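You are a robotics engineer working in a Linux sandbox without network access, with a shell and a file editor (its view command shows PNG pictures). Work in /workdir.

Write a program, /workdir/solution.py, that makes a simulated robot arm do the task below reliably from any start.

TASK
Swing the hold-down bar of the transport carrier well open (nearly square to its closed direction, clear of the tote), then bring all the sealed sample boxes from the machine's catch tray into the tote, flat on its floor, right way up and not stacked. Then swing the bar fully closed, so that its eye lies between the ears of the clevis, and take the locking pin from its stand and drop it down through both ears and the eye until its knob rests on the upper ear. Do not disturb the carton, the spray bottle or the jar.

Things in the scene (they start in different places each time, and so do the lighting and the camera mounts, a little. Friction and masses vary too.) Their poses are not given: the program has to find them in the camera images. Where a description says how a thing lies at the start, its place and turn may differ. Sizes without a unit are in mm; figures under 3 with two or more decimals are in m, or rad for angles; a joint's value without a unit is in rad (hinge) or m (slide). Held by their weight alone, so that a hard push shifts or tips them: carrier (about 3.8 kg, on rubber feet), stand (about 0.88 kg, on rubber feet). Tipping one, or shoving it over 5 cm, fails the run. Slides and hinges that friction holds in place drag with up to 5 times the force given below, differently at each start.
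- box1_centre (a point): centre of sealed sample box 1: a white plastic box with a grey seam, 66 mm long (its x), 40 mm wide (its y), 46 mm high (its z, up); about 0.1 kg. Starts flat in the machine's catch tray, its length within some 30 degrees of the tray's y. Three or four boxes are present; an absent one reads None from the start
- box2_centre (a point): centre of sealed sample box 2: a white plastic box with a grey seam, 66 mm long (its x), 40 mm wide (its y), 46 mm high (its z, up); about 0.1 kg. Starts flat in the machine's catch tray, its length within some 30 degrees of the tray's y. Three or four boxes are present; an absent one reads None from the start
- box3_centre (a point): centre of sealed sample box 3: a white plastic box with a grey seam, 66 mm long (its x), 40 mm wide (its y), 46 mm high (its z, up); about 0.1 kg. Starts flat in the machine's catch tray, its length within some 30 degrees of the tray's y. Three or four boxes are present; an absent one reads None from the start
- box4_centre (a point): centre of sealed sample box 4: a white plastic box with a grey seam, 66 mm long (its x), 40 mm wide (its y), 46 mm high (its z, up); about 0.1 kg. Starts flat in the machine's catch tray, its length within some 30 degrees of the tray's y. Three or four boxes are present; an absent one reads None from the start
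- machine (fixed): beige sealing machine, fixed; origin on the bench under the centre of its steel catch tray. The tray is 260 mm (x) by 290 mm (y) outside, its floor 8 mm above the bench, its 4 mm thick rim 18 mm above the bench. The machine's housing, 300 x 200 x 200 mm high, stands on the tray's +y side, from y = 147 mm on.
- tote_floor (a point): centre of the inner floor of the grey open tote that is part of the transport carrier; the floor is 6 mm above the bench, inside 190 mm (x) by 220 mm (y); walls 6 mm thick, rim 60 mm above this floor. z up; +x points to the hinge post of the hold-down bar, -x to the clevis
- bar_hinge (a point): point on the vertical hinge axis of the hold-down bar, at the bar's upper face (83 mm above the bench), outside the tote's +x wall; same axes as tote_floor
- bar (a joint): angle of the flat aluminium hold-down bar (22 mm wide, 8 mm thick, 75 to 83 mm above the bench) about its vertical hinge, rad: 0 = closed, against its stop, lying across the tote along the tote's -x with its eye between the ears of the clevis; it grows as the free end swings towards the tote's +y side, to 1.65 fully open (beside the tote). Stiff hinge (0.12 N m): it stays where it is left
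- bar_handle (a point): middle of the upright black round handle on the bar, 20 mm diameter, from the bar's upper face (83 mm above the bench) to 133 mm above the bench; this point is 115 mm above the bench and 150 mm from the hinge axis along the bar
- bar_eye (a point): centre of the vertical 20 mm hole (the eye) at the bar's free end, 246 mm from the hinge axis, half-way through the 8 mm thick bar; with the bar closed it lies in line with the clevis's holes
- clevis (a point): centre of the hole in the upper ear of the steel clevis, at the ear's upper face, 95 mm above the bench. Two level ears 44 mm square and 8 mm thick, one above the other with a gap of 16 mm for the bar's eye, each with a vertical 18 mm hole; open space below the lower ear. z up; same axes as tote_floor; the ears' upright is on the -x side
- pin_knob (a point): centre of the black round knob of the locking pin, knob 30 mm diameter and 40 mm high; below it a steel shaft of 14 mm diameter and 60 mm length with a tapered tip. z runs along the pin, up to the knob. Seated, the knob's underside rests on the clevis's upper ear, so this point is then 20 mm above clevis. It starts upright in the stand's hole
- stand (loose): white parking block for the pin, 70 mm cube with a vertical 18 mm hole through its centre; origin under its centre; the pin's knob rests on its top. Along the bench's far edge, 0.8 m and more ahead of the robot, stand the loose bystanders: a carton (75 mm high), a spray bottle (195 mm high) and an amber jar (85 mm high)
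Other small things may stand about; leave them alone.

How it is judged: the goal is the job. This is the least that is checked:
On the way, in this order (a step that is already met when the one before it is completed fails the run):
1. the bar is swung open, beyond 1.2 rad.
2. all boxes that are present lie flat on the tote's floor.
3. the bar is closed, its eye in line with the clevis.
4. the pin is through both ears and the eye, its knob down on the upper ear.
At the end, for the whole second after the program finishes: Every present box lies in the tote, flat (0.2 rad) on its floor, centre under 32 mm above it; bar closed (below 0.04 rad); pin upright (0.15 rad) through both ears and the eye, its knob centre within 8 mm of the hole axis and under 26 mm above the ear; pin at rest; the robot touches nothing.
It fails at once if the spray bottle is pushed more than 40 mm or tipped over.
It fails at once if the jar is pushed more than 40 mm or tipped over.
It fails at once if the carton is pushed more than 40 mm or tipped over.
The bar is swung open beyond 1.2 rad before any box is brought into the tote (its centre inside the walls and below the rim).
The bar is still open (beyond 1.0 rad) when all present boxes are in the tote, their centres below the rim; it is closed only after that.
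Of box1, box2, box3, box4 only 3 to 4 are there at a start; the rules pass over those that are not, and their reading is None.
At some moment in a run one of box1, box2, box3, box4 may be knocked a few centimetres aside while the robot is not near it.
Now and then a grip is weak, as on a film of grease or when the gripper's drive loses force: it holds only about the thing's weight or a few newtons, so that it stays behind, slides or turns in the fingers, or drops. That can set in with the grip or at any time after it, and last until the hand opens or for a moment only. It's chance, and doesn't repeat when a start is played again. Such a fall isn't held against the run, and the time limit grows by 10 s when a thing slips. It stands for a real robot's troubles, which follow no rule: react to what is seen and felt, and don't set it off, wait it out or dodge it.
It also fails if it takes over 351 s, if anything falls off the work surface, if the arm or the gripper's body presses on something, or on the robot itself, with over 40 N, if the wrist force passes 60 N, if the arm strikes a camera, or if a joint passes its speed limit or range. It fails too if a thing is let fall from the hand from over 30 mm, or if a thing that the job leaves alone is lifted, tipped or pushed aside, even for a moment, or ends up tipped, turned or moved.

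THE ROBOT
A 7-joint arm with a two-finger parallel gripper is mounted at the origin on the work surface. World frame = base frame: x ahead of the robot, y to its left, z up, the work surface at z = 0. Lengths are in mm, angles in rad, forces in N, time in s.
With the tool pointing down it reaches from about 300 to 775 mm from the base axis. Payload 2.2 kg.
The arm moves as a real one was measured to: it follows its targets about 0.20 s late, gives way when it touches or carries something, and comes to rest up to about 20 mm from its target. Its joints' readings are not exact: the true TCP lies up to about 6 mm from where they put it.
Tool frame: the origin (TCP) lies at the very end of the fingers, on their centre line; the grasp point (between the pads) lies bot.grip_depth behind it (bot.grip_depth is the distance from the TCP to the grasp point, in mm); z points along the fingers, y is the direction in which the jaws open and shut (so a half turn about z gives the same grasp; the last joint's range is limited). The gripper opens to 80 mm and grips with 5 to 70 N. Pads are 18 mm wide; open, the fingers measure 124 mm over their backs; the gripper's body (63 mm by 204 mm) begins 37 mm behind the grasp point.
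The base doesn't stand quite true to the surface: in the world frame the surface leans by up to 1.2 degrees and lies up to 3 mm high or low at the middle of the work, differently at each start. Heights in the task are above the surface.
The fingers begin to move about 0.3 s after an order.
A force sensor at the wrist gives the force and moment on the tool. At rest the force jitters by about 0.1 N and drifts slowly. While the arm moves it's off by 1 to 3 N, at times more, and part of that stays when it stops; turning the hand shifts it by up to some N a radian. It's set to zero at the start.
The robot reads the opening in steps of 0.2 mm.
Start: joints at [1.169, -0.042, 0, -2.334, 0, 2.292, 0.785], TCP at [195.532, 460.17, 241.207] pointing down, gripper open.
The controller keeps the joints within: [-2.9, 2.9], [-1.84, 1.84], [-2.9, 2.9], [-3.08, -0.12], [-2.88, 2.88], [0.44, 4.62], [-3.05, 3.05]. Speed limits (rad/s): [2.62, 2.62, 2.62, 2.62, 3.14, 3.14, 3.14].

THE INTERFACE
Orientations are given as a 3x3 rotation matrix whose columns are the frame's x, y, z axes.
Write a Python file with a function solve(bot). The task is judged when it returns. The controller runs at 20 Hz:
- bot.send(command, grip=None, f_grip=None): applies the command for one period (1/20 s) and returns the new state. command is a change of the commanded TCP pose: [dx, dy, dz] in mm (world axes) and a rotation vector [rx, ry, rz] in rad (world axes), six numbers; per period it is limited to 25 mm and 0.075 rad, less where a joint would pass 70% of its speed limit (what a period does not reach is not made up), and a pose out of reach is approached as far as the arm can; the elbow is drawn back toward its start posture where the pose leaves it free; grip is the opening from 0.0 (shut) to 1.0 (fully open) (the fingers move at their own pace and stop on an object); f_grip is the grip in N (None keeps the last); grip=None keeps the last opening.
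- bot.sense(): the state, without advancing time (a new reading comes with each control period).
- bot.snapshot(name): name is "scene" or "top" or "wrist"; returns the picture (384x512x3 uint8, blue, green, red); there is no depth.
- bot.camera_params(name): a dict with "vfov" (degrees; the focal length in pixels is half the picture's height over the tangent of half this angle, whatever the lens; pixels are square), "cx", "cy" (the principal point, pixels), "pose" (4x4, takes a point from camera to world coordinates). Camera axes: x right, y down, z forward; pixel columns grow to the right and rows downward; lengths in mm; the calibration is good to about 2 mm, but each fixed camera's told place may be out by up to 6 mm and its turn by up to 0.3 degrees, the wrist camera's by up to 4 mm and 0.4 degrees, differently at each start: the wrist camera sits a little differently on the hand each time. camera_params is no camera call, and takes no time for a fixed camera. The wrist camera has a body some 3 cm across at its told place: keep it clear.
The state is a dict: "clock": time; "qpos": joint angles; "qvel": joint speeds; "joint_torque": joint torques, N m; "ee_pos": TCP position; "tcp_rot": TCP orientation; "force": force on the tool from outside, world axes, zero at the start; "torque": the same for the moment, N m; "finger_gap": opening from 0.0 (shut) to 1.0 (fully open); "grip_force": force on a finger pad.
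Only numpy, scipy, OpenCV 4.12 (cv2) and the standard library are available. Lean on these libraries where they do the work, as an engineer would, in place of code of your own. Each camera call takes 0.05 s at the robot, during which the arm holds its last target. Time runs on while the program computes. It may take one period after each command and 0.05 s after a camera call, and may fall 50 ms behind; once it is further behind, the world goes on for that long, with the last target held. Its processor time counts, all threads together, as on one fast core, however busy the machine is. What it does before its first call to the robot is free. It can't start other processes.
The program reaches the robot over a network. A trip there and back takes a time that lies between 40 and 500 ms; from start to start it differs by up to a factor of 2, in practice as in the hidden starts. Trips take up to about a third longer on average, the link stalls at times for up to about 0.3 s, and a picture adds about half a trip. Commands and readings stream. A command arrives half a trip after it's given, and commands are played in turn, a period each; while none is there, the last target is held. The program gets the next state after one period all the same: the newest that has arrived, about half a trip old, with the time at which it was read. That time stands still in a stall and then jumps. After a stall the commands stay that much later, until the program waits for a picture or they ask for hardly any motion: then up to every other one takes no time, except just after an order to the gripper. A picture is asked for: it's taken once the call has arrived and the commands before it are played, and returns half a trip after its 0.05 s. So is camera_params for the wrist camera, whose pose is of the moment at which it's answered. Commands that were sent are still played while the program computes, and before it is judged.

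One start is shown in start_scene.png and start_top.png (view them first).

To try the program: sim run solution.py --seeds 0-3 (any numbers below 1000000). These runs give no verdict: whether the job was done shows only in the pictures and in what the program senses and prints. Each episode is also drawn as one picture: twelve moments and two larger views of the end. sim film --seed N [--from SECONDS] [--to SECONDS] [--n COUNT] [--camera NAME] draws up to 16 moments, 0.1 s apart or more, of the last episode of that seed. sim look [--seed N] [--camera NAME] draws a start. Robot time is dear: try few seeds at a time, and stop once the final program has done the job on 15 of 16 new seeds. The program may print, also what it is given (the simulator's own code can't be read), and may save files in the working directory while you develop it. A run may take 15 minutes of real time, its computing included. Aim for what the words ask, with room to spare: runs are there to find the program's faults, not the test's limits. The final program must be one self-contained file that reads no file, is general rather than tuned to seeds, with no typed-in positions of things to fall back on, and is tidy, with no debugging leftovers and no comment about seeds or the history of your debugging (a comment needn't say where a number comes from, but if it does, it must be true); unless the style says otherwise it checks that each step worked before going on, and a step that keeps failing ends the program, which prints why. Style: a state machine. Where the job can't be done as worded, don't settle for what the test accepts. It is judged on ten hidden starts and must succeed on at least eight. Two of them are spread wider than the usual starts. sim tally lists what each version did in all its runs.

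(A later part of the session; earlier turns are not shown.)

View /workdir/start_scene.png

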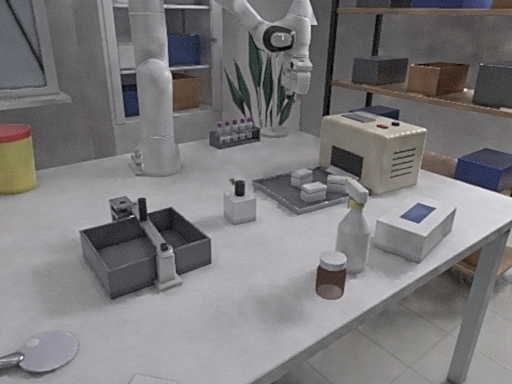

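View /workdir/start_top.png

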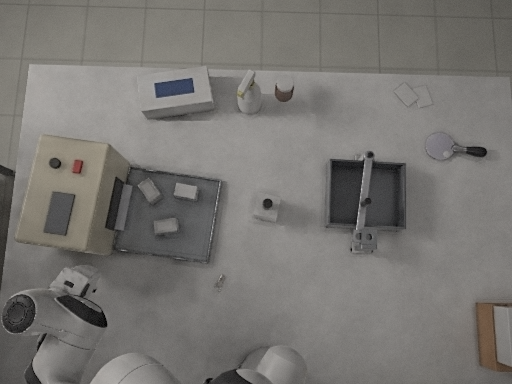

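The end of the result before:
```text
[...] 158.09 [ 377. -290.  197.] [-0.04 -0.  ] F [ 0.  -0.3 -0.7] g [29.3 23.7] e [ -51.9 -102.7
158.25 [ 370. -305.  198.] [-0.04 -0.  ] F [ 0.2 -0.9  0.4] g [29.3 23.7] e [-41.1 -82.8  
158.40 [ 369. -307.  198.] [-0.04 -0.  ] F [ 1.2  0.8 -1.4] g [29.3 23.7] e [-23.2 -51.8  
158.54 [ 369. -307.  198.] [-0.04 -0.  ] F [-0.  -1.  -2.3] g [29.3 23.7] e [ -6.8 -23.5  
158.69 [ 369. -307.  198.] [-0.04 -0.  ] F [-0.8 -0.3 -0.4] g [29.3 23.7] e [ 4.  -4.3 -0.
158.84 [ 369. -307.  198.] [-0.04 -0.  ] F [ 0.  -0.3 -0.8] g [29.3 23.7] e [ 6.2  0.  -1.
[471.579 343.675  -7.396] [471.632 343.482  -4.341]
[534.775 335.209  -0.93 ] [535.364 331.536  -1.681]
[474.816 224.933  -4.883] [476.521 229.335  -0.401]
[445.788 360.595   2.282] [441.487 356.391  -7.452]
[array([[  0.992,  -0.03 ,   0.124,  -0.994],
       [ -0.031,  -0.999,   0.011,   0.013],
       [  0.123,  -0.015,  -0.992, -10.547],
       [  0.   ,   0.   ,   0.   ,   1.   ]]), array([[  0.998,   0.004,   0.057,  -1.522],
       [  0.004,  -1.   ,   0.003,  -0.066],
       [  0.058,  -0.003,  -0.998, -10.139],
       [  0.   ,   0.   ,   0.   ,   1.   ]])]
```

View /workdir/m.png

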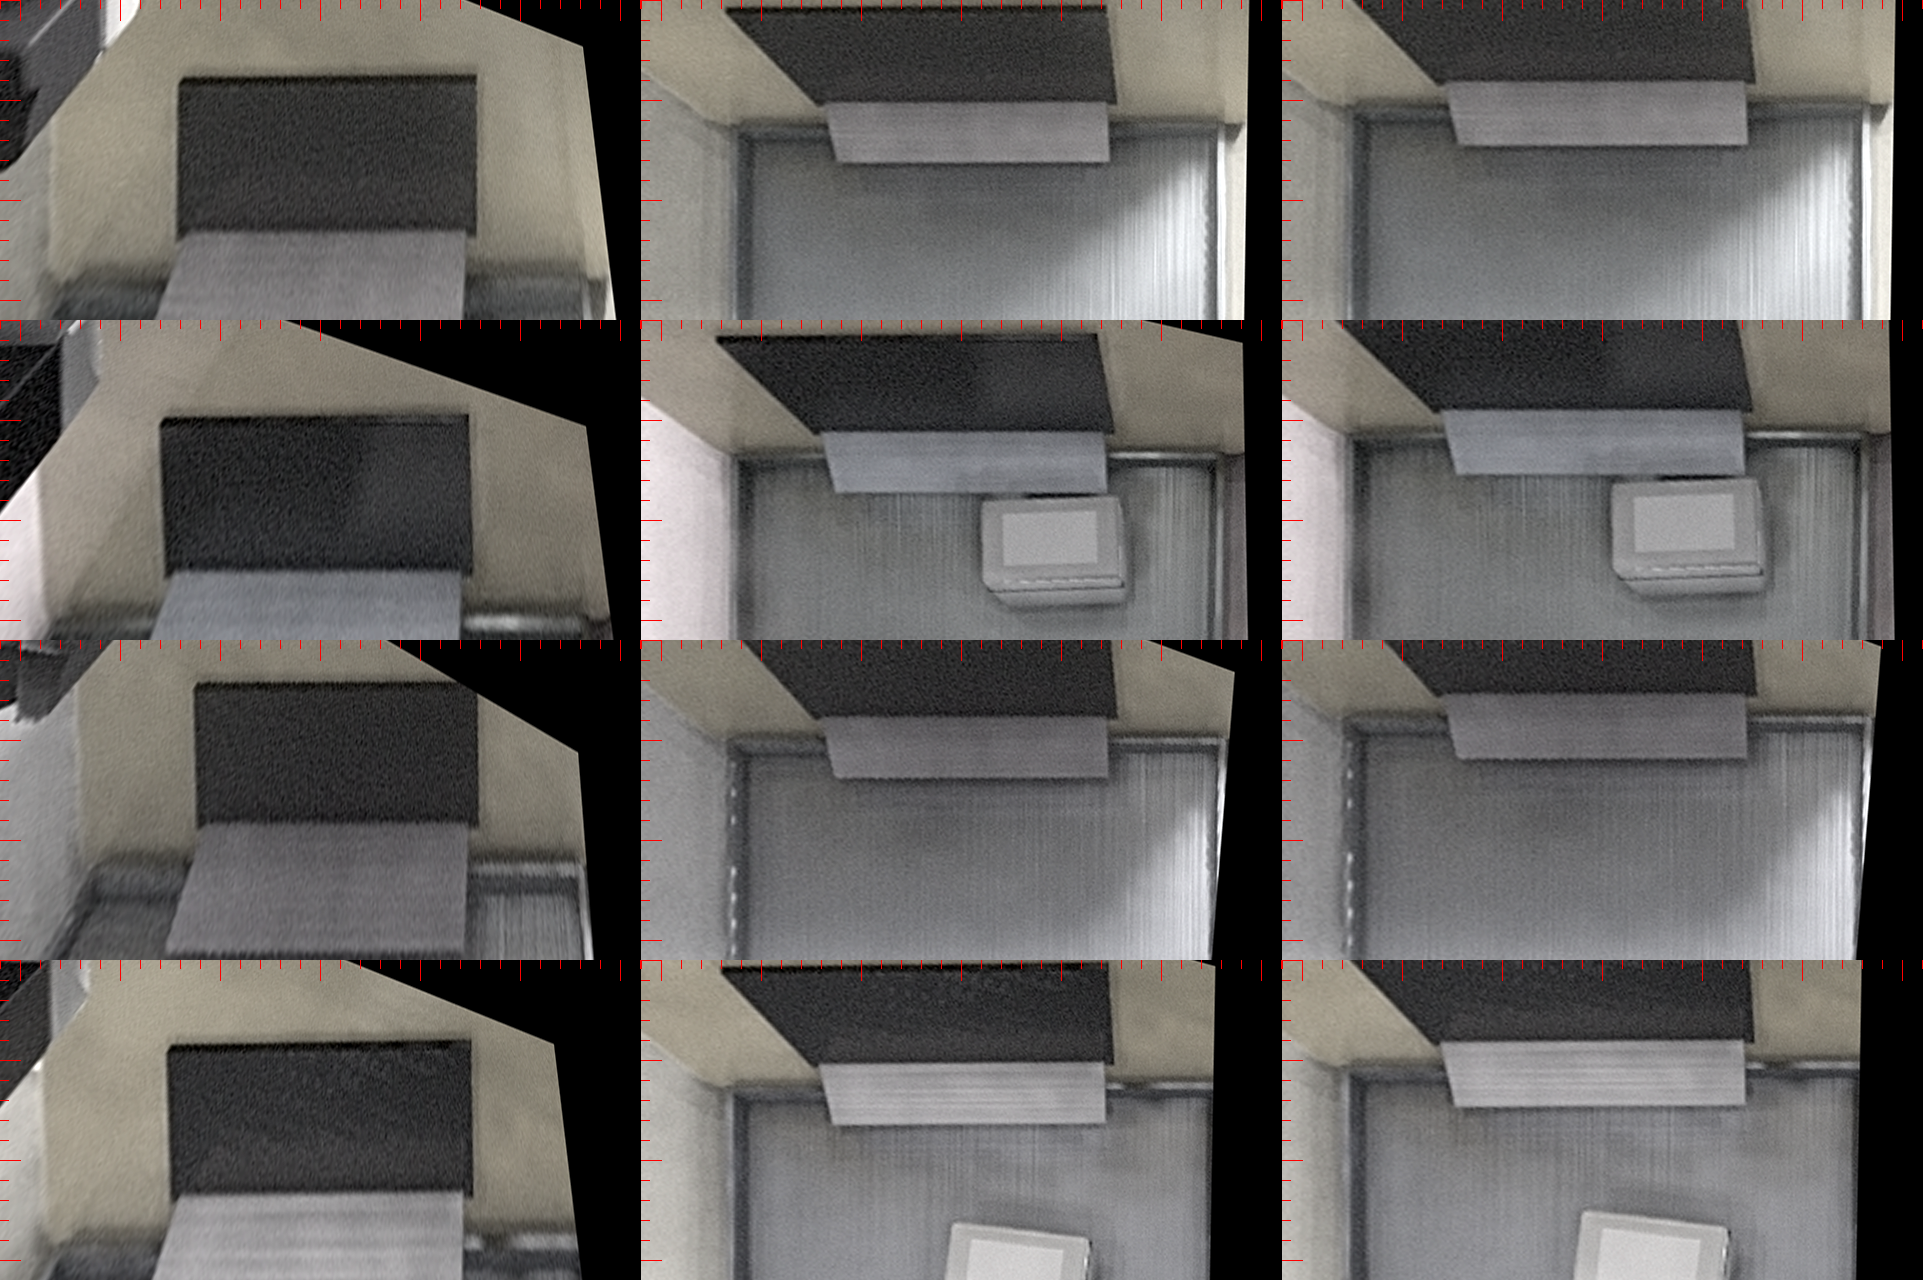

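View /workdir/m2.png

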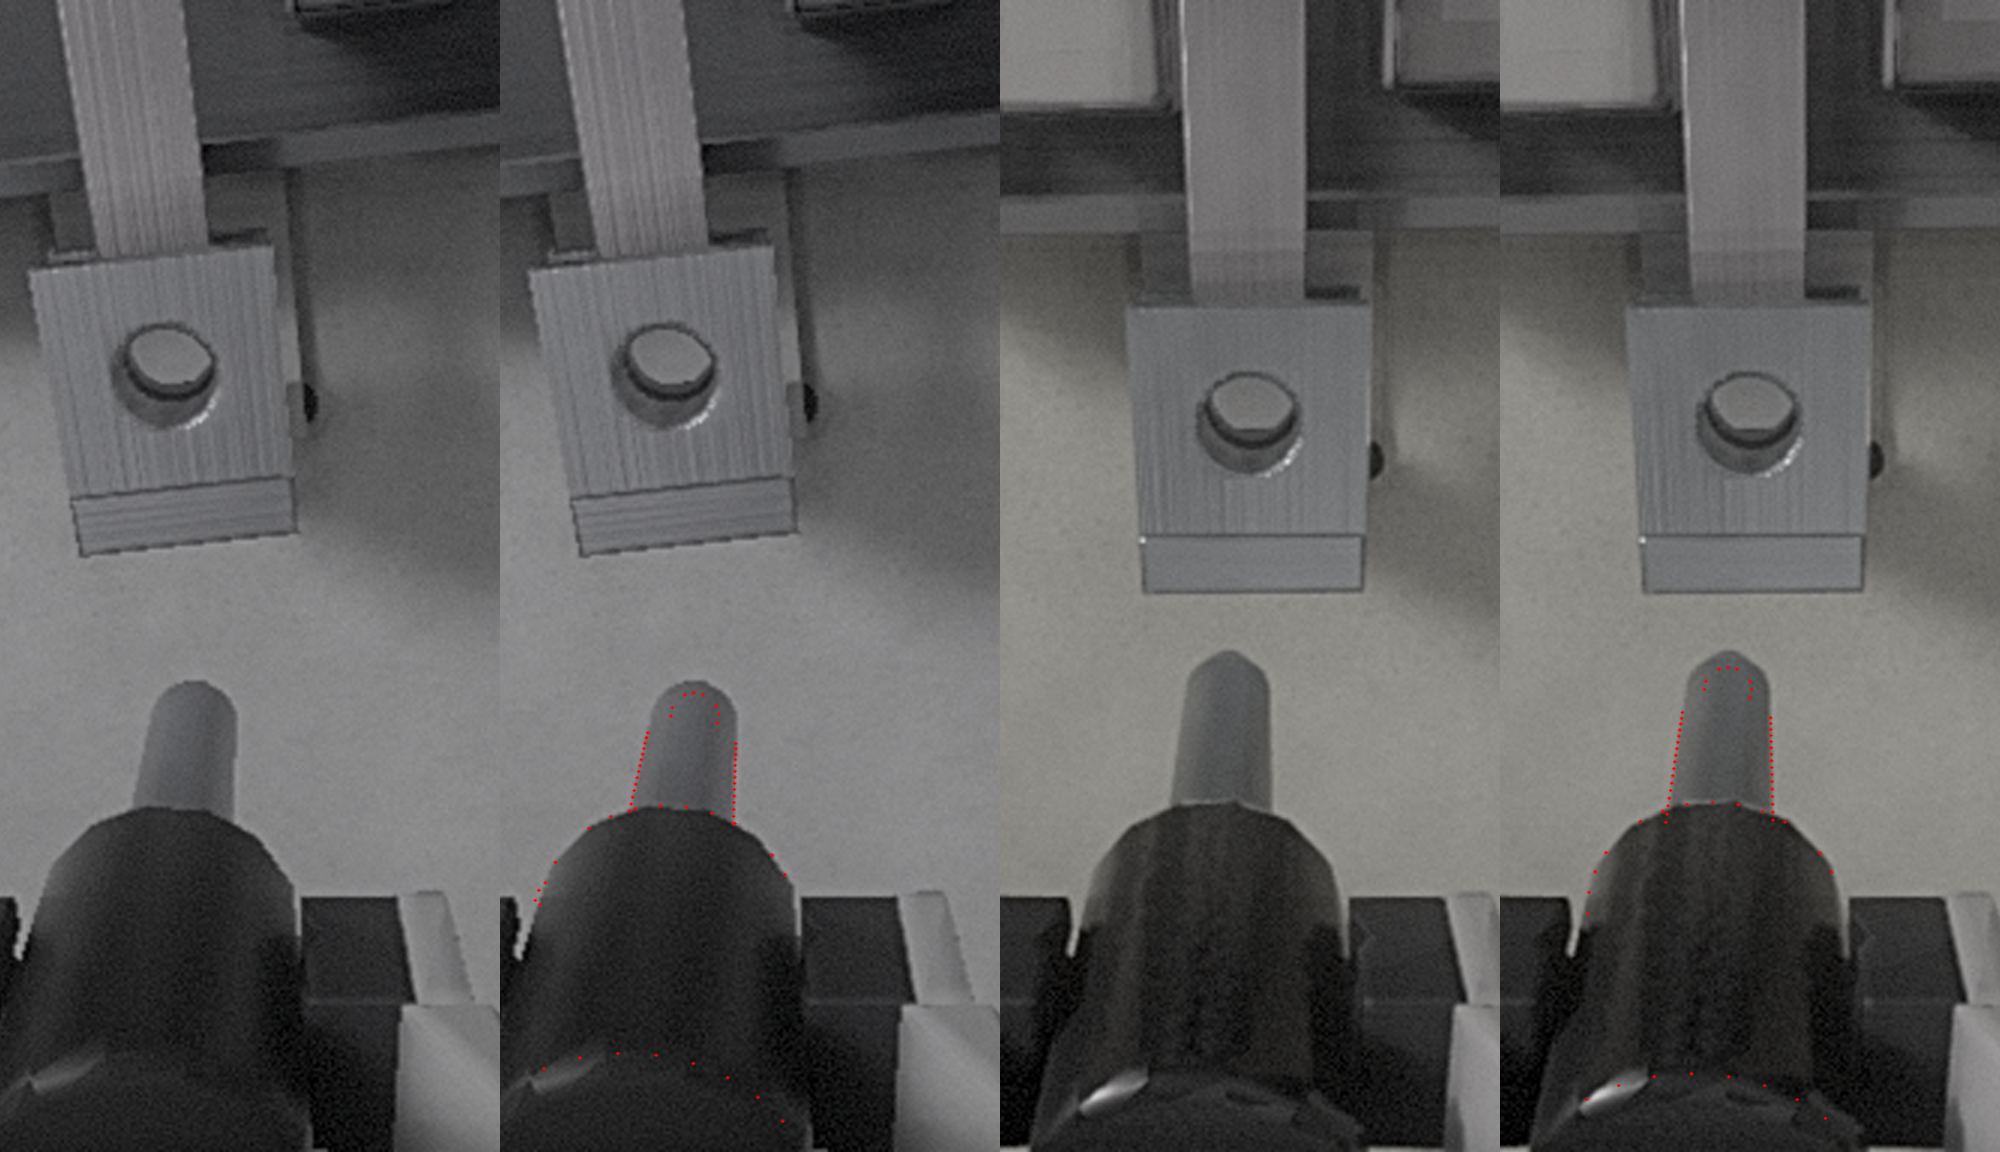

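```bash
cd /workdir; cat > t6.py <<'E'
from show import *
V=[];M0=[]
for f,ts,m in (('16799226',(25,46,73,78,81,86,97),(534,334,-2,-.18)),('16850008',(27,102,147,132),(471.6,343.6,-5,.268)),('16149228',(34,59,95),(444,360,2,.207)),('16806634',(29,51,77,94),(476,229,-3,-.38))):
    R,L=load('data/run_%s.pkl'%f)
    for tt in ts:
        n,t,a=min([r for r in R if r[0] in('tray','box')],key=lambda r:abs(r[1]-tt));V.append((a[0],len(M0)))
    M0.append(m)
rim=Shape(7).rect(-130,130,-145,145,18).rect(-126,126,-141,141,18).solid(-68,68,125,147,30,40)
hx=Shape(3).line((-66,0,0),(66,0,0)); vz=Shape(3).line((0,0,50),(0,0,115)); sl=Shape(2).line((0,2,1),(0,20,13))
def lay(x):
    out=[];wy,wz,wx,jz,cy,cz,cx=x[:7]
    for i,(v,k) in enumerate(V):
        m=x[7+4*k:11+4*k];T=inv(v.camera)@pose(m[:3]+x[23+3*i:26+3*i],m[3])
        out+=[(v,rim,T),(v,hx,T@pose((0,wy+1,wz))),(v,hx,T@pose((0,wy,jz))),(v,hx,T@pose((0,cy,cz)))]
        for s in(-1,1): out+=[(v,vz,T@pose((s*wx,wy+1,0))),(v,sl,T@pose((s*cx,cy,cz)))]
    return out
x=np.r_[145,124,75,49,122,32,70,np.ravel(M0),np.zeros(3*len(V))]
sig=np.r_[.5,8,3,8,5,8,3,np.tile([4,4,2,.02],4),np.ones(3*len(V))*2]
x,s=fit(lay,x,sig,(10,8,6,4,3,2));print(x[:7],x[7:23].reshape(4,4),s)
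Ls=lay(x)
cv2.imwrite('m.png',grid([draw(vars(lib),V[i][0],[(s,T) for v,s,T in Ls if v is V[i][0]],cam=True,k=1.3) for i in(1,3,5,7,11,13)],3))
ims=[]
for f in('16850008','16806634','16149228'):
  R,L=load('data/run_%s.pkl'%f)
  for n,t,a in R:
    if n=='pin':
        E=a[3] if len(a)>3 else rigid(TOOL_DOWN,[1.5,0,-16]);print(E[:3,2:])
        P=(Shape(4).circle(0, 0, 19.5, 14.4, 32).circle(0, 0, -19.5, 14.4, 80).post(0, 0, -19, 19, 14.8).post(0, 0, -70, -22, 7).circle(0,0,-72,7,24).circle(0, 0, -80, 3, 32))
        P.solids=PIN.solids[:3]+Shape(1).solid(-5.3,5.3,-5.3,5.3,-72.5,-20).solid(-2.5,2.5,-7,7,-72.5,-20).solid(-2.6,2.6,-3.3,3.3,-80.5,-20).solid(-3,7,-3.3,3.3,-75,-20).solids
        lib.PIN=P
        Q,s=fit_pin_in_hand(a[0],E);print(Q[:3,2:],s)
        ims+=[draw(vars(lib),a[0],[(P,a[0].hand@q)],k=5)[1000:1600,1050:1400] for q in(E,Q)]
cv2.imwrite('m2.png',np.hstack(ims))
E
python3 t6.py
```

View /workdir/m.png

View /workdir/m2.png

```text
[143.671 121.01   74.676  47.291 121.418  29.863  69.799] [[534.426 332.521   0.596  -0.175]
 [473.775 345.997  -4.757   0.269]
 [445.407 361.203   3.51    0.212]
 [479.828 234.925  -1.166  -0.378]] 0.7993654630608853
[[ 0.001 -1.453]
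 [ 0.004  0.   ]
 [-1.    -7.716]]
[[  0.013  -1.574]
 [  0.002   0.021]
 [ -1.    -11.042]] 0.8098715280063485
[[ -0.001  -1.016]
 [ -0.      0.   ]
 [ -1.    -10.064]]
[[  0.091  -1.023]
 [  0.008   0.109]
 [ -0.996 -11.344]] 0.8174479923345291
[[  0.    1.5]
 [  0.    0. ]
 [ -1.  -16. ]]
[[  0.002   1.423]
 [  0.018   0.059]
 [ -1.    -18.922]] 0.727215559142333
```

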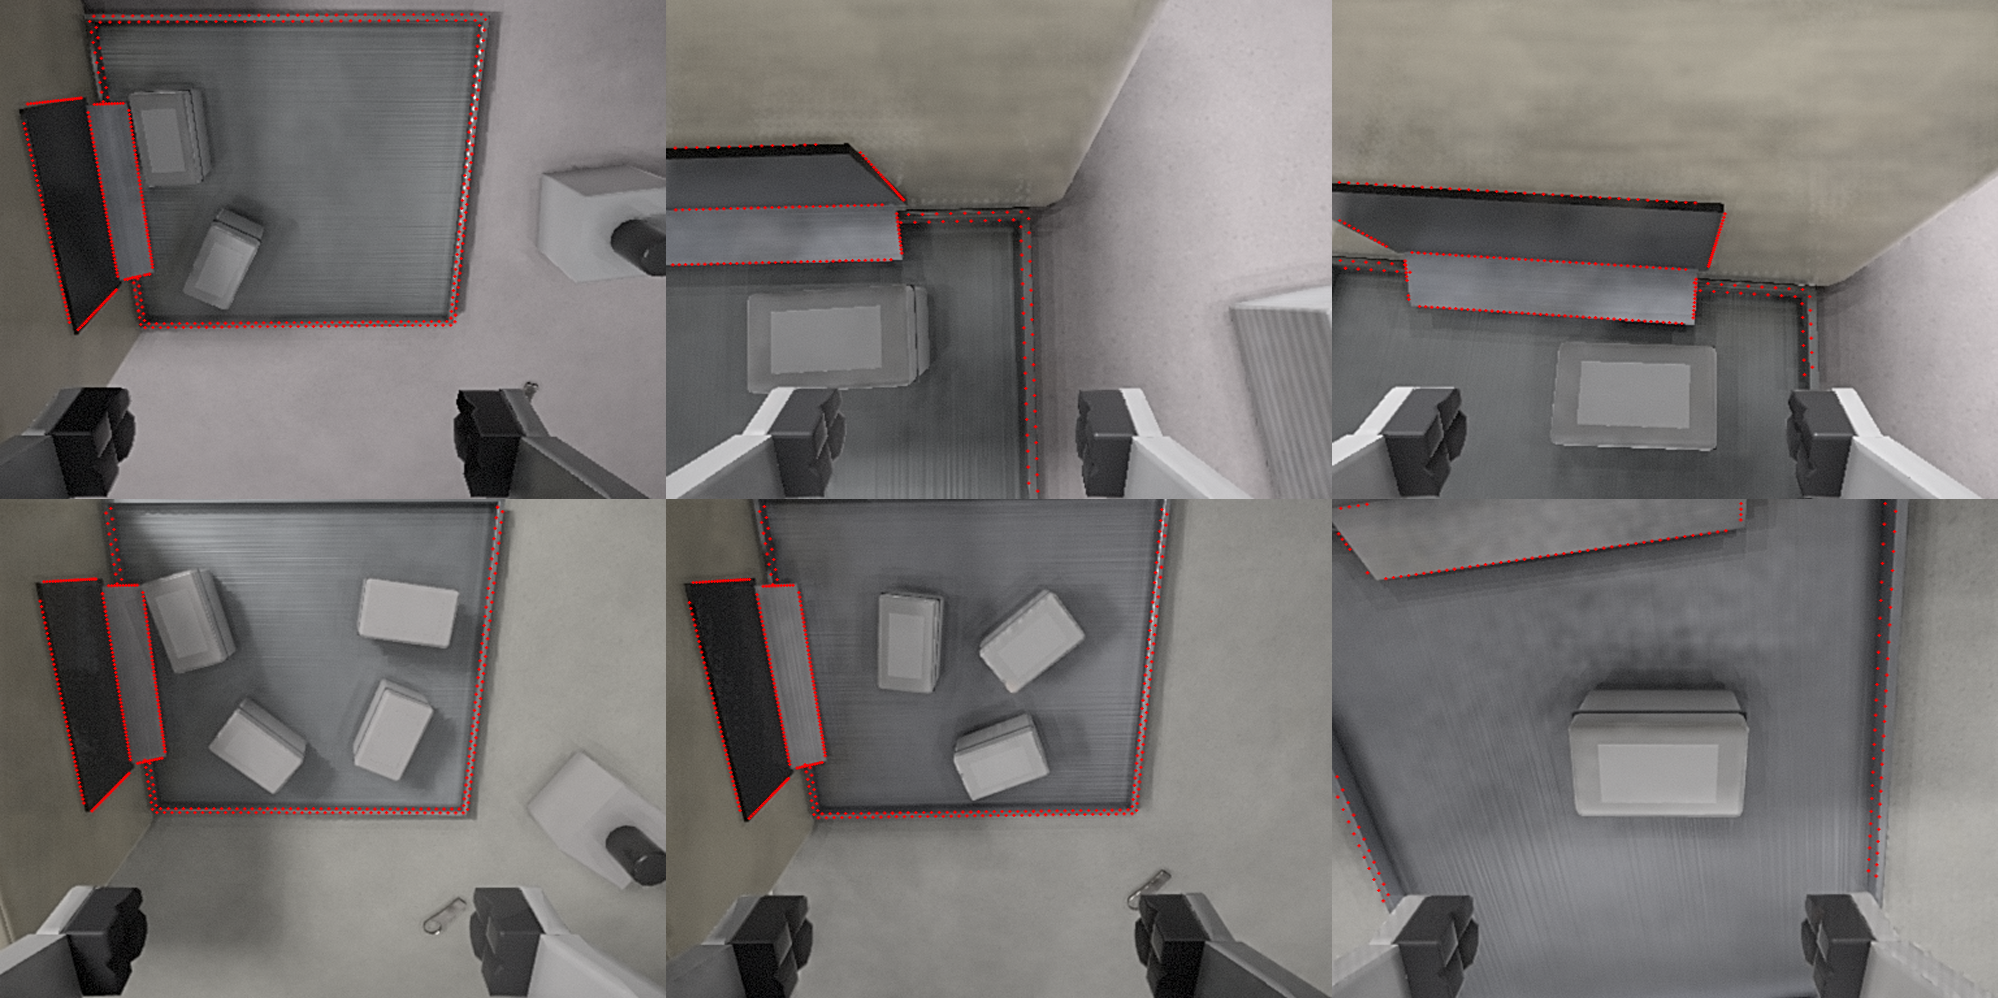

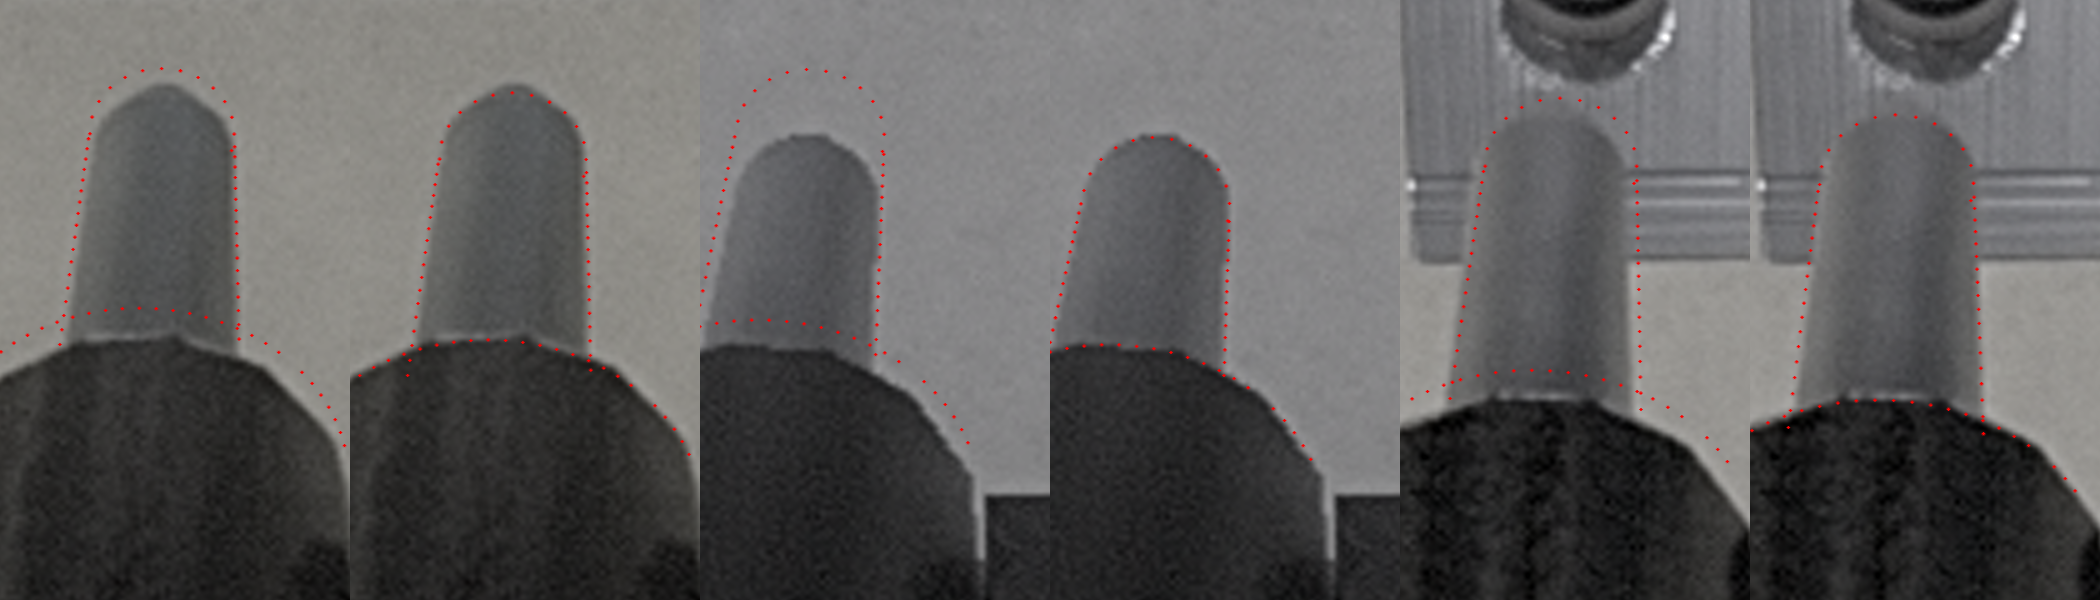

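```bash
cd /workdir; cat > e3.py <<'E'
from ed import *
edit(A,("count=1, apart=20.0, tile=90.0):\n    \"\"\"The best (score, world pose) pairs of a shape on a grid of poses within a frame.\"\"\"",
 "count=1, apart=20.0, tile=90.0, lean=np.eye(4)):\n    \"\"\"The best (score, world pose) pairs on a grid within a frame, for a shape posed `lean` in each.\"\"\""),
 ("T = to_camera @ pose(middle, yaw)\n","T = to_camera @ pose(middle, yaw) @ lean\n"))
edit(B,("(-72, 72, 117, 147, 36, 48), (-72, 72, 132, 147, 36, 60),","(-70, 70, 121, 147, 26, 39), (-70, 70, 133, 147, 26, 48),"),
 ("(-130, 130, -145, -141, 0, 18), (-100","(-130, 130, -145, -141, 0, 18), (-75, 75, 143, 147, 45, 121), (-100"),
 ("TRAY = tray_shape(7, [(130, 145), (126, 141)])\nMACHINE_OUTLINE = tray_shape(16, [(128, 143)]).rect(-150, 150, 147, 347, 200)\n",
  "TRAY = tray_shape()\nMACHINE_OUTLINE = (Shape(16).line((-128, -143, 18), (128, -143, 18)).line((-128, -143, 18), (-128, 140, 18))\n                   .line((128, -143, 18), (128, 140, 18)).rect(-150, 150, 147, 347, 200))\nLABEL = Shape(4).rect(-22.5, 22.5, -12.5, 12.5, 23)\n"),
 ("PIN_TIP = np.array([0, 0, -80.0])\n","PIN_TIP = np.array([0, 0, -80.0])\nPIN_LYING = pose((0, 0, 18), tilt=(0, 0.15 - np.pi / 2))     # on the bench, its tip towards +x\n"))
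between(B,"def tray_shape","def box_shape",'''def tray_shape():
    """The tray's rim, with the chute and the black window in the housing above it."""
    shape = Shape(9).rect(-130, 130, -145, 145, 18).rect(-126, 126, -141, 141, 18)
    shape.step = 3
    for y, z in ((144.7, 121), (143.7, 47.3), (121.4, 30)):
        shape.line((-68, y, z), (68, y, z))
    for side in (-1, 1):
        shape.line((side * 74.7, 144.7, 50), (side * 74.7, 144.7, 118))
        shape.line((side * 70, 122, 30.5), (side * 70, 143, 47))
    return shape.solid(-68, 68, 125, 147, 26, 30)


def pin_shape(shaft):
    shape = Shape(4).circle(0, 0, 19.5, 14.4, 32).circle(0, 0, -19, 14.4, 48).post(0, 0, -19, 19, 14.8)
    for x, y in ((11, 11), (13.5, 5), (5, 13.5)):
        shape.solid(-x, x, -y, y, -20.5, 19)
        if shaft:
            shape.solid(-x / 2, x / 2, -y / 2, y / 2, -73, -20)
    return shape.post(0, 0, -70, -22, 7).circle(0, 0, -72, 7, 32) if shaft else shape


''')
between(B,"KNOB = (Shape","\n\n@dataclass","KNOB, PIN = pin_shape(shaft=False), pin_shape(shaft=True)\n")
edit(B,("[0.3, 1, 2, 0.02, 0.015]","[0.7, 1, 1.5, 0.02, 0.02]"),
 ('''    if wide.sum() < 5:
        return 0.0''','''    if wide.sum() < 5:
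        return None'''),
 ('''0 or less if none does."""''','''0 or less if none does.

    None if the faces with the seam are seen edge-on.
    """'''))
between(B,"def box_score","def seen_share",'''def box_score(view, box, others, taken):
    """Evidence for a box: its edges, above all on its two weakest sides, its label and its seam.

    Edges in the part of the picture that is taken by other boxes count for little.
    """
    points, support = edge_support(view, BOXES[box.rest], box.frame, others)
    support[sample(taken, view.project(apply(box.frame, points))) > 0] = 0.3
    scaled = points[:, :2] / box.size[:2]
    axis = np.abs(scaled).argmax(1)
    side = 2 * axis + (scaled[np.arange(len(axis)), axis] > 0)
    sides = sorted(support[side == k].sum() / max(3, (side == k).sum()) for k in range(4))
    score, seam = np.dot(sides, [0.35, 0.35, 0.15, 0.15]), seam_darkness(view, box)
    if box.rest != UPRIGHT:
        return float(score) if seam is not None and seam > 0.5 else 0.0
    label = max(0, match(view, LABEL, box.frame, blur=0.9))
    return float(score + 0.15 * label + (0 if seam is None else 0.2 * seam - 0.12))


def find_boxes(view, floor, xs, ys, rests=(UPRIGHT,), others=(), count=14, heights=(-3, 0, 3)):
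    """Boxes that lie on the plane z = 0 of the frame floor, with centres in a grid on it."""
    found, taken = [], np.zeros_like(view.clear)
    for rest in rests:
        shape = BOXES[rest]
        level = floor @ pose((0, 0, Box(floor, rest).size[2] / 2))
        yaws = np.arange(0, 2 * np.pi if rest in (ON_SIDE, ON_END) else np.pi, 0.1)
        for _, T in search(view, shape, level, xs, ys, yaws, 1.5, count, 18):
            if seen_share(view, shape, T) > 0.7:
                box = Box(locate(view, shape, T, 4, 0.07, heights, others, step=1), rest)
                found.append((box_score(view, box, others, taken), box))
    boxes = []
    for _, box in sorted(found, key=lambda f: -f[0]):
        box.score = box_score(view, box, others, taken)
        if box.score > BOX_MATCH and all(gap_between(box, other) > -6 for other in boxes):
            boxes.append(box)
            outline = cv2.convexHull(view.project(apply(box.frame, BOXES[box.rest].points)).astype(np.int32))
            cv2.polylines(cv2.fillConvexPoly(taken, outline, 1), [outline], True, 1, 5)
    return boxes


''')
edit(B,("def fit_pin_in_hand",'''def find_lying_pin(view, floor):
    """Level frame under the knob of a pin that lies on the floor, x towards its tip; or None."""
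    to_camera, found = inv(view.camera), []
    for _, T in search(view, PIN, floor, span(120, 3), span(160, 3), np.arange(0, 2 * np.pi, 0.07), 1.5,
                       count=8, lean=PIN_LYING):
        x, _ = fit(lambda x: [(view, PIN, to_camera @ T @ pose(x[:3], x[3]) @ PIN_LYING)],
                   np.zeros(4), [3, 3, 2, 0.06])
        T = T @ pose(x[:3], x[3])
        knob = sample(view.grey, view.project(apply(T @ PIN_LYING, hull_points(KNOB_PART) * 0.5)))
        if np.median(knob) < 0.7 * np.median(view.grey) and seen_share(view, PIN, T @ PIN_LYING) > 0.8:
            found.append((match(view, PIN, T @ PIN_LYING), T))
    score, T = max(found, key=lambda f: f[0], default=(0, None))
    return T if score > 0.45 else None


def fit_pin_in_hand'''),("- 0.003 * abs(U[2, 3] - T[2, 3]))","- 0.006 * abs(U[2, 3] - T[2, 3]))"))

edit(C,('''        times = np.maximum(norm(legs[:, :3], axis=1) / speeds, norm(legs[:, 3:], axis=1) / TURN_SPEED)
''','''        last_joint = np.abs(legs[:, 3] - np.diff(azimuth(points.T)))
        turns = np.maximum(norm(legs[:, 3:], axis=1), 0.8 * last_joint)
        times = np.maximum(norm(legs[:, :3], axis=1) / speeds, turns / TURN_SPEED)
        if np.abs(points[:, 4]).max() > 0.3:        # the wrist comes near its singularity
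            times = np.maximum(times, np.maximum(norm(legs[:, :3], axis=1) / 200, 2.2 * turns / TURN_SPEED))
'''),
('''        self.arrive()
        if not there()''','''        self.arrive()
        if self.resync():
            self.arrive()
        if not there()'''),
('''    def settle(''','''    def resync(self):
        """Make up for commands that the controller cut short, which show as a large error at rest."""
        hand, command = self.hand, self.command
        if (self.still and (norm(hand[:3, 3] - command[:3, 3]) > 17
                            or norm(rotvec_of(hand[:3, :3] @ command[:3, :3].T)) > 0.075)):
            trace("resync", hand[:3, 3] - command[:3, 3], rotvec_of(hand[:3, :3] @ command[:3, :3].T))
            self.command, self.trim, self.quiet = hand, np.zeros(6), 0.0
            return True
        return False

    def settle('''),
('''        self.quiet = np.inf
        if not self.holding:
            self.learn_force_bias()
''','''        self.quiet = np.inf
        self.resync()
        if not self.holding:
            self.learn_force_bias()
'''),
('''    def look(self''','''    def take(self, force, least, most, rise, speed):
        """Grip a thing and raise it. If the grip is felt to fail, set it back and grip anew."""
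        grasp, gap = self.target, self.opening
        for _ in range(3):
            self.grip(force, least, most)
            if not self.follow([raised(grasp, rise)], speed, until=lambda: self.state["grip_force"] < 0.3 * force):
                return
            print("          the grip is weak: gripping again")
            self.least_gap = None
            self.follow([grasp], speed)
            self.arrive()
            if self.gap < least:
                raise Dropped("it stayed behind")
            self.open_to(gap)
        raise StepFailed("the grip stays weak")

    def look(self'''))

edit(D,("TRIES, MOST_VISITS = 5, 20","TRIES, MOST_VISITS = 6, 20"),
('''        obstacles = self.obstacles(without=self.move.box if load is not None and self.move else None)
''','''        obstacles = self.obstacles() + [(self.bench_under(goal), FLOOR_PART)]
'''),
("np.array([220, speed, speed, 220])","np.array([0.5, 1, 1, 0.5]) * speed"),
("obstacles.append((pose((0, 0, floor - 6)), (-999, 999, -999, 999, -50, 0)))","obstacles.append((pose((0, 0, floor)), FLOOR_PART))"),
('''        machine = locate(view, TRAY, self.machine, 22, 0.05, [0], step=2)
        if match(view, TRAY, machine) < 0.2:
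            raise StepFailed("the tray is not where it was expected")
        machine[2, 3] = self.machine[2, 3]
''','''        machine = locate(view, TRAY, self.machine, 24, 0.05, span(12, 4), step=2)
        if match(view, TRAY, machine) < 0.25:
            raise StepFailed("the tray is not where it was expected")
'''),
("heights=span(9, 3))","heights=span(6, 3))"),("range(4), count=5)\n        trace(\"tray\"","range(4), count=8)\n        trace(\"tray\""),
("        self.searched = []\n        if not self.loose:","        self.searched, self.tumbled = [], any(box.rest != UPRIGHT for box in self.loose)\n        if not self.loose:"),
("        self.travel(raised(move.grasp, 100))\n","        self.travel(raised(move.grasp, 100) - np.r_[70 * hand_pose(move.grasp)[:2, 2], 0, 0, 0])\n"),
("range(4) if self.tumbled else [box.rest],\n                          [(CARRIER, self.carrier)], count=1, heights=span(8, 2))","range(4),\n                          [(CARRIER, self.carrier)], count=1, heights=span(6, 2))"),
("            self.loose = [other for other in self.loose if other is not box] + seen\n","            self.loose, self.tumbled = [other for other in self.loose if other is not box] + seen, True\n"),
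('''        if self.over_tray(box.centre):
            self.machine[2, 3] = (self.machine[2, 3] + box.centre[2] - box.size[2] / 2 - TRAY_FLOOR) / 2
''',''),
('''        arm.grip(BOX_GRIP, move.width - 4, move.width + 12)
        self.loose.remove(box)
        move.load = apply(inv(arm.hand) @ box.frame, hull_points(box.part, 12))
        move.load[:, 1] -= move.load[:, 1].mean()
''','''        move.load = apply(inv(arm.hand) @ box.frame, hull_points(box.part, 12))
        move.load[:, 1] -= move.load[:, 1].mean()
        self.loose.remove(box)
        arm.take(BOX_GRIP, move.width - 4, move.width + 12, 30, 70)
'''),
("state in (self.carry_box, self.return_box, self.insert_pin):\n            self.dropped_at","state not in (self.open_bar, self.close_bar):\n            self.dropped_at"),
("            return state if carrying else self.check_pin\n","            return state if carrying else self.check_pin\n        if state in (self.check_pin, self.seek_pin, self.pick_pin) and carrying:\n            return self.insert_pin\n"),
("range(4), walls, 5)","range(4), walls, 8)"),("range(4), hiding, 5)","range(4), hiding, 8)"),
('''        tote, tray = self.carrier[:3, 3], self.machine[:3, 3]
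        if self.dropped_at is not None:
            self.lost_near, self.dropped_at = self.dropped_at, None
            if self.over_tray(self.lost_near):
                return self.choose_box
        origin = tray if self.lost_near is None else self.lost_near
        places = [origin, tote] + [origin + apply(pose(yaw=k * np.pi / 3), [170, 0, 0]) for k in range(6)]
        for place in places:
            in_tote = self.over_tote(place)
            place = tote if in_tote else place
            if not 280 < norm(place[:2]) < 780 or any(norm((place - p)[:2]) < 60 for p in self.searched):
                continue
            self.searched.append(place)
            if in_tote:
                self.check_tote()
            else:
                self.search_bench(place)
            if not self.missing or len(self.searched) == 1:
                return self.choose_box
        raise GiveUp("a box is missing and cannot be found")
''','''        origin = self.machine[:3, 3] if self.dropped_at is None else self.dropped_at
        near, *farther = places_round(origin)
        for place in [near, "tray", "tote", *farther]:
            if not isinstance(place, str):
                place = "tote" if self.over_tote(place) else "tray" if self.over_tray(place) else tuple(place)
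            if place in self.searched:
                continue
            self.searched.append(place)
            if place == "tray":
                return self.choose_box
            if place == "tote":
                self.check_tote()
            else:
                self.search_bench(np.array(place))
            if not self.missing:
                return self.choose_box
        raise GiveUp("a box is missing and cannot be found")
'''),
("        if self.missing:\n            return self.seek_box\n","        if self.missing:\n            self.searched.append(\"tray\")\n            return self.seek_box\n"),
("self.dropped_at = self.lost_near = None","self.dropped_at = None"),
("@dataclass\nclass Move",'''def places_round(point):
    """Places from which to look for a thing that fell at a point, nearest first."""
    places = [point + apply(pose(yaw=azimuth(point) + k * np.pi / 3), [170, 0, 0]) for k in (2, 4, 1, 5, 3, 0)]
    return [point] + [place for place in places if 280 < norm(place[:2]) < 780]


@dataclass
class Move'''),
)
edit(B,("STAND_PART =","FLOOR_PART = (-2000, 2000, -2000, 2000, -100, 0)\nSHAFT_PART = (-8, 8, -8, 8, -82, -20)\nSTAND_PART ="))
between(D,"    def pick_pin","    def tip_position",'''    def pick_pin(self):
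        view = self.look_at(self.stand[:3, 3], yaw_of(self.carrier), 200)
        stand, knob = fit_stand(view, self.stand)
        trace("stand", view, stand, knob, match(view, KNOB, knob), knob_is_there(view, knob))
        if not knob_is_there(view, knob):
            self.knob = None
            return self.seek_pin
        self.stand = stand
        return self.take_knob(knob)

    def take_knob(self, knob):
        """Grip the upright pin by its knob and draw it out of its hole."""
        arm = self.arm
        self.knob = None
        point = knob[:3, 3] - [0, 0, KNOB_DEPTH]
        grasps = [np.r_[point, within_wrist_range(point, yaw_of(self.carrier) + turn), 0]
                  for turn in (0, 0.4, -0.4, 0.8, -0.8, 1.3)]
        grasp = max(grasps, key=lambda g: min(9, column_clearance(g, PIN_GAP, self.obstacles())))
        arm.opening = PIN_GAP
        self.travel(raised(grasp, 42))
        arm.lower_onto(grasp, 1.8)
        self.take_pin(pose(knob[:3, 3], grasp[3]), 35)

        view = arm.look()
        slid = 0 if view is None else fit_pin_in_hand(view, self.pin_in_hand)[0][2, 3] - self.pin_in_hand[2, 3]
        trace("lifted", view, slid)
        if slid > 5 or arm.state["grip_force"] < 0.3 * PIN_GRIP:
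            arm.descend([grasp[2]], [40], 6)
            arm.unload()
            arm.open_to(PIN_GAP)
            raise StepFailed("the pin slides in the fingers")
        arm.follow([raised(arm.target, 45)], 60, SIDEWAYS)
        return self.insert_pin

    def take_pin(self, pin, rise):
        self.pin_in_hand = inv(self.arm.hand) @ pin
        self.pin_in_hand[1, 3] = 0
        self.arm.take(PIN_GRIP, 26, 34, rise, 40)

    def seek_pin(self):
        """Find the fallen pin and take it with the hand leaned, so that it can be turned upright."""
        for place in places_round(self.stand[:3, 3] if self.dropped_at is None else self.dropped_at):
            lying = self.look_for_pin(place, azimuth(place), 290)
            if lying is not None:
                break
        else:
            raise GiveUp("the pin is missing and cannot be found")
        self.dropped_at = lying[:3, 3]
        lying = self.look_for_pin(apply(lying, [15, 0, 0]), azimuth(self.dropped_at), 170)
        if lying is None:
            raise StepFailed("the fallen pin is not where it was seen")

        arm, obstacles = self.arm, self.obstacles()
        for turn, pitch in ((0, 0.72), (0, 0.0), (np.pi, 0.0)):
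            yaw = within_wrist_range(lying[:3, 3], yaw_of(lying) + turn)
            knob = (lying @ PIN_LYING)[:3, 3]
            grasp = np.r_[knob + 7 * hand_pose([0, 0, 0, yaw, pitch])[:3, 2], yaw, pitch]
            if reachable(grasp) and column_clearance(grasp, PIN_GAP - 6, obstacles) > 3:
                break
        else:
            raise GiveUp("the fallen pin lies where the hand cannot get at it")
        trace("lying grasp", grasp)
        arm.opening = PIN_GAP - 6
        self.travel(raised(grasp, 45))
        arm.lower_onto(grasp, 2.0)
        self.take_pin(lying @ PIN_LYING, 70)
        if pitch:
            return self.insert_pin

        self.dropped_at = apply(self.machine, [-20, -40, TRAY_FLOOR])
        yaw = within_wrist_range(self.dropped_at, yaw_of(self.machine) + turn)
        release = np.r_[self.dropped_at + [0, 0, grasp[2] - lying[2, 3]], yaw, 0]
        self.travel(raised(release, 40), apply(self.pin_in_hand, hull_points(SHAFT_PART)), 250)
        arm.descend([release[2] - 6], [30], 4)
        arm.unload()
        arm.open_to(PIN_GAP)
        return self.seek_pin

    def look_for_pin(self, place, yaw, height):
        floor = self.bench_under(place) @ pose((0, 0, TRAY_FLOOR * self.over_tray(place)))
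        view = self.look_at(floor[:3, 3], yaw, height)
        lying = find_lying_pin(view, floor)
        trace("lying", view, lying)
        return None if lying is None or self.over_tote(lying[:3, 3]) else lying

    def over_hole(self, height, yaw):
        """Hand target that holds the pin upright with its tip at a height above the clevis."""
        axis = TOOL_DOWN @ self.pin_in_hand[:3, 2]
        hole, pitch = apply(self.carrier, [CLEVIS_X, 0, EAR_TOP + height]), np.arctan2(axis[0], axis[2])
        tip = apply(hand_pose([0, 0, 0, yaw, pitch]) @ self.pin_in_hand, PIN_TIP)
        return np.r_[hole - tip, within_wrist_range(hole, yaw), pitch]

''')
between(D,"    def insert_pin","def solve",'''    def insert_pin(self):
        """Measure pin and clevis in one picture, then lower the pin until its knob is down."""
        arm, obstacles = self.arm, self.obstacles()
        seats = [self.over_hole(-60, yaw_of(self.carrier) + turn) for turn in (0, 0.8, -0.8, 1.57, -1.57, 2.3)]
        *_, yaw, pitch = max(filter(reachable, seats), key=lambda t: min(8, column_clearance(t, PIN_GAP, obstacles)),
                             default=seats[0])
        back = (30 + 65 * min(pitch, 0)) * np.array([np.cos(yaw), np.sin(yaw), 0, 0, 0])
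        self.travel(self.over_hole(40, yaw) - back, apply(self.pin_in_hand, hull_points(SHAFT_PART, 16)), 220)
        view = arm.look()
        pin, score = fit_pin_in_hand(view, self.pin_in_hand)
        trace("pin", view, pin, score, self.pin_in_hand, pin[:3, 2])
        if score < 0.35:
            raise StepFailed("the pin is not seen in the fingers")
        self.pin_in_hand = pin
        for part in (SHAFT_PART, KNOB_PART):
            view.mask(apply(view.hand @ pin, hull_points(part)))
        self.update_carrier(view)

        def heights(*above_ear):
            return [self.over_hole(height, yaw)[2] for height in above_ear]

        arm.focus = apply(pin, PIN_TIP)
        arm.follow([self.over_hole(28, yaw)], 80)
        arm.settle(2.5, SIDEWAYS)
        if not arm.descend(heights(7), [20], 6):
            arm.settle(1.0, SIDEWAYS)
            trace("aimed", self.tip_position())
            arm.descend(heights(-10, -70), [15, 28], 10, 0.4 * SIDEWAYS)
        depth = -self.tip_position()[2]
        trace("inserted", self.tip_position(), arm.force)
        arm.unload()
        if depth < 53:
            arm.follow([self.over_hole(30, yaw)], 60)
            raise StepFailed(f"the pin stopped {depth:.0f} mm into the hole")
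        arm.open_to(PIN_GAP)
        arm.follow([raised(arm.target, 35)], 120)
        return self.check_pin

    def check_pin(self):
        """The job is done if the knob rests on the upper ear."""
        view = self.look_at(apply(self.carrier, [CLEVIS_X, 0, 0]), yaw_of(self.carrier), 215)
        self.update_carrier(view)
        seat = self.carrier @ pose((CLEVIS_X, 0, EAR_TOP + 20))
        knob = locate(view, KNOB, seat, 5, 0, np.arange(0, 55, 3), step=1)
        off = apply(inv(seat), knob[:3, 3])
        trace("knob", view, knob, off, match(view, KNOB, knob))
        if not knob_is_there(view, knob):
            return self.pick_pin
        if norm(off[:2]) > 6 or off[2] > 5:
            return self.take_knob(knob)
        return None


''')
edit(D,("slid = 0 if view is None else fit","slid = fit"),("KNOB_MATCH = 0.45\n","PIN_GAP = 52.0\n"),
 ("        self.least_gap = None\n" if 0 else "        arm.arrive()\n        carrying","        arm.arrive()\n        carrying"))
edit(C,("        self.least_gap, self.opening = None, gap\n","        self.least_gap, self.opening, self.focus = None, gap, np.zeros(3)\n"))
edit(B,("def seam_darkness",'''def knob_is_there(view, knob):
    face = sample(view.grey, view.project(apply(knob, ring(8, 20))))
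    return match(view, KNOB, knob) > 0.4 and np.median(face) < 0.8 * np.percentile(view.grey, 75)


def seam_darkness'''))
E
python3 e3.py; sh build.sh; cat > t7.py <<'E'
from show import *
import glob,time
from multiprocessing import Pool
lib.BOX_MATCH=.28
def f(fn):
    R,L=load(fn);o=[fn];M=None
    for n,t,a in R:
        t0=time.process_time()
        if n=='top': M=a[3];C=a[1]
        if n=='carrier': C=a[1]
        if n=='tray':
            M=locate(a[0],TRAY,M,24,.05,span(12,4),step=2);bs=find_boxes(a[0],M@pose((0,0,8)),span(108,3),span(120,3),heights=span(6,3));ex=(M[:3,3].round(0),round(match(a[0],TRAY,M),2))
        elif n=='tote': bs=find_boxes(a[0],a[1]@pose((0,0,6)),span(75,3),span(90,3),[0],[(CARRIER,a[1])]);ex=''
        elif n=='box': bs=find_boxes(a[0],a[1].frame@pose((0,0,-a[1].size[2]/2)),span(12,2),span(12,2),range(4),count=1,heights=span(6,2));ex=''
        elif n=='stand': s,k=fit_stand(a[0],a[1]);bs=[];ex=(k[:3,3],match(a[0],KNOB,k),knob_is_there(a[0],k))
        else: continue
        o.append('  %s %.0f %.1fs %s %s'%(n,t,time.process_time()-t0,ex,' '.join('r%d z%d %.2f'%(x.rest,x.centre[2],x.score) for x in bs)))
    return '\n'.join(o)
for s in Pool(4).map(f,sys.argv[1:]): print(s)
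E
OMP_NUM_THREADS=1 python3 t7.py data/run*.pkl
```

```text
data/run_16149228.pkl
  tray 34 1.0s (array([447., 361.,   4.]), 0.88) r0 z35 0.91 r0 z31 0.86 r0 z37 0.85
  box 36 0.3s  r0 z34 0.86
  tote 54 0.5s  r0 z29 0.94 r0 z29 0.33
  tray 59 1.0s (array([447., 361.,   4.]), 0.82) r0 z34 0.84 r0 z35 0.83
  box 64 0.2s  r0 z35 0.93
  tote 85 0.5s  r0 z30 0.95 r0 z29 0.88 r0 z30 0.38
  tray 90 0.8s (array([447., 361.,   4.]), 0.87) r0 z33 0.83 r0 z34 0.28
  box 95 0.2s  r0 z35 0.80
  tote 115 0.4s  r0 z30 0.94 r0 z29 0.92 r0 z29 0.91 r0 z31 0.36
  stand 138 0.1s (array([459.223, -25.181,  90.68 ]), 0.8312771870188789, np.True_) 
data/run_16799226.pkl
  tray 25 1.1s (array([536., 331.,   1.]), 0.85) r0 z30 0.88 r0 z31 0.87 r0 z32 0.45
  box 27 0.2s  r0 z30 0.82
  tote 42 0.5s  r0 z27 0.92
  tray 46 0.9s (array([536., 331.,   0.]), 0.82) r0 z30 0.82 r0 z30 0.78
  box 53 0.2s  r0 z31 0.77
  tote 68 0.6s  r0 z28 0.95 r0 z26 0.85 r0 z31 0.31 r0 z25 0.28
  tray 73 0.9s (array([536., 331.,   0.]), 0.81) r0 z31 0.69 r0 z32 0.33
  box 78 0.1s  r0 z35 0.31
  tray 81 0.7s (array([535., 331.,   0.]), 0.86) r0 z31 0.82 r0 z32 0.30
  box 86 0.3s  r0 z40 0.85
  tray 97 1.0s (array([536., 332.,   2.]), 0.77) r0 z31 0.79
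  box 99 0.2s  r0 z32 0.79
  tote 119 0.4s  r0 z28 0.94 r0 z26 0.88 r0 z24 0.87 r0 z24 0.36
  tray 123 0.8s (array([536., 330.,   2.]), 0.78) 
  stand 150 0.1s (array([464.394,  88.729,  91.404]), 0.7156710702815253, np.True_) 
  stand 157 0.1s (array([464.181,  89.38 ,  90.947]), 0.7005129565565898, np.True_) 
  stand 164 0.1s (array([463.715,  89.57 ,  89.334]), 0.7048679810288072, np.True_) 
  stand 171 0.1s (array([464.02 ,  89.69 ,  89.597]), 0.6715961565409906, np.True_) 
  stand 178 0.1s (array([464.671,  89.696,  91.095]), 0.6867142360834404, np.True_) 
data/run_16806634.pkl
  tray 29 0.9s (array([483., 238.,  -3.]), 0.84) r0 z28 0.79 r0 z23 0.75 r0 z27 0.75 r0 z29 0.35
  box 31 0.2s  r0 z28 0.94
  tote 46 0.4s  r0 z22 0.93
  tray 51 0.9s (array([483., 238.,  -3.]), 0.86) r0 z28 0.77 r0 z28 0.76 r0 z23 0.36
  box 54 0.2s  r0 z28 0.95
  tote 69 0.5s  r0 z21 0.94 r0 z22 0.87
  tray 74 0.9s (array([482., 238.,  -3.]), 0.87) r0 z26 0.73 r0 z23 0.35
  box 76 0.2s  r0 z33 0.82
  tray 94 1.0s (array([482., 237.,  -4.]), 0.84) r0 z26 0.73
  box 99 0.3s  r0 z28 0.92
  tote 116 0.6s  r0 z20 0.94 r0 z21 0.88 r0 z19 0.87
  tray 121 0.9s (array([483., 237.,  -3.]), 0.83) 
  stand 148 0.1s (array([500.752, -17.835,  88.55 ]), 0.7823707276520957, np.True_) 
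data/run_16850008.pkl
  tray 27 1.0s (array([473., 345.,  -6.]), 0.82) r0 z25 0.90 r0 z25 0.86 r0 z26 0.74 r0 z24 0.72
  box 29 0.2s  r0 z27 0.94
  tray 38 1.1s (array([475., 346.,  -4.]), 0.82) r0 z27 0.92 r0 z27 0.83 r0 z26 0.79 r0 z26 0.74
  box 43 0.2s  r0 z29 0.84
  tray 53 1.0s (array([475., 346.,  -4.]), 0.82) r0 z27 0.90 r0 z26 0.78 r0 z27 0.77 r0 z26 0.74
  box 57 0.2s  r0 z28 0.87
  tote 72 0.6s  r0 z29 0.94
  tray 78 0.9s (array([475., 346.,  -4.]), 0.82) r0 z26 0.91 r0 z26 0.82 r0 z27 0.81
  box 81 0.2s  r0 z27 0.89
  tote 96 0.4s  r0 z30 0.96 r0 z28 0.89 r0 z33 0.33
  tray 102 0.8s (array([475., 346.,  -4.]), 0.83) r0 z26 0.88 r0 z27 0.85
  box 108 0.2s  r0 z26 0.94
  tote 123 0.4s  r0 z29 0.95 r0 z32 0.88 r0 z28 0.86 r0 z33 0.30
  tray 129 0.7s (array([475., 345.,  -4.]), 0.83) r0 z27 0.79 r0 z26 0.31
  box 132 0.2s  r0 z25 0.70
  tray 147 0.7s (array([475., 346.,  -4.]), 0.85) r0 z26 0.75
  box 150 0.2s  r0 z27 0.93
  tote 165 0.4s  r0 z30 0.95 r0 z30 0.93 r0 z28 0.90 r0 z28 0.89 r0 z33 0.31
  stand 185 0.1s (array([420.696,  70.851,  92.136]), 0.6715191771275988, np.True_)
```

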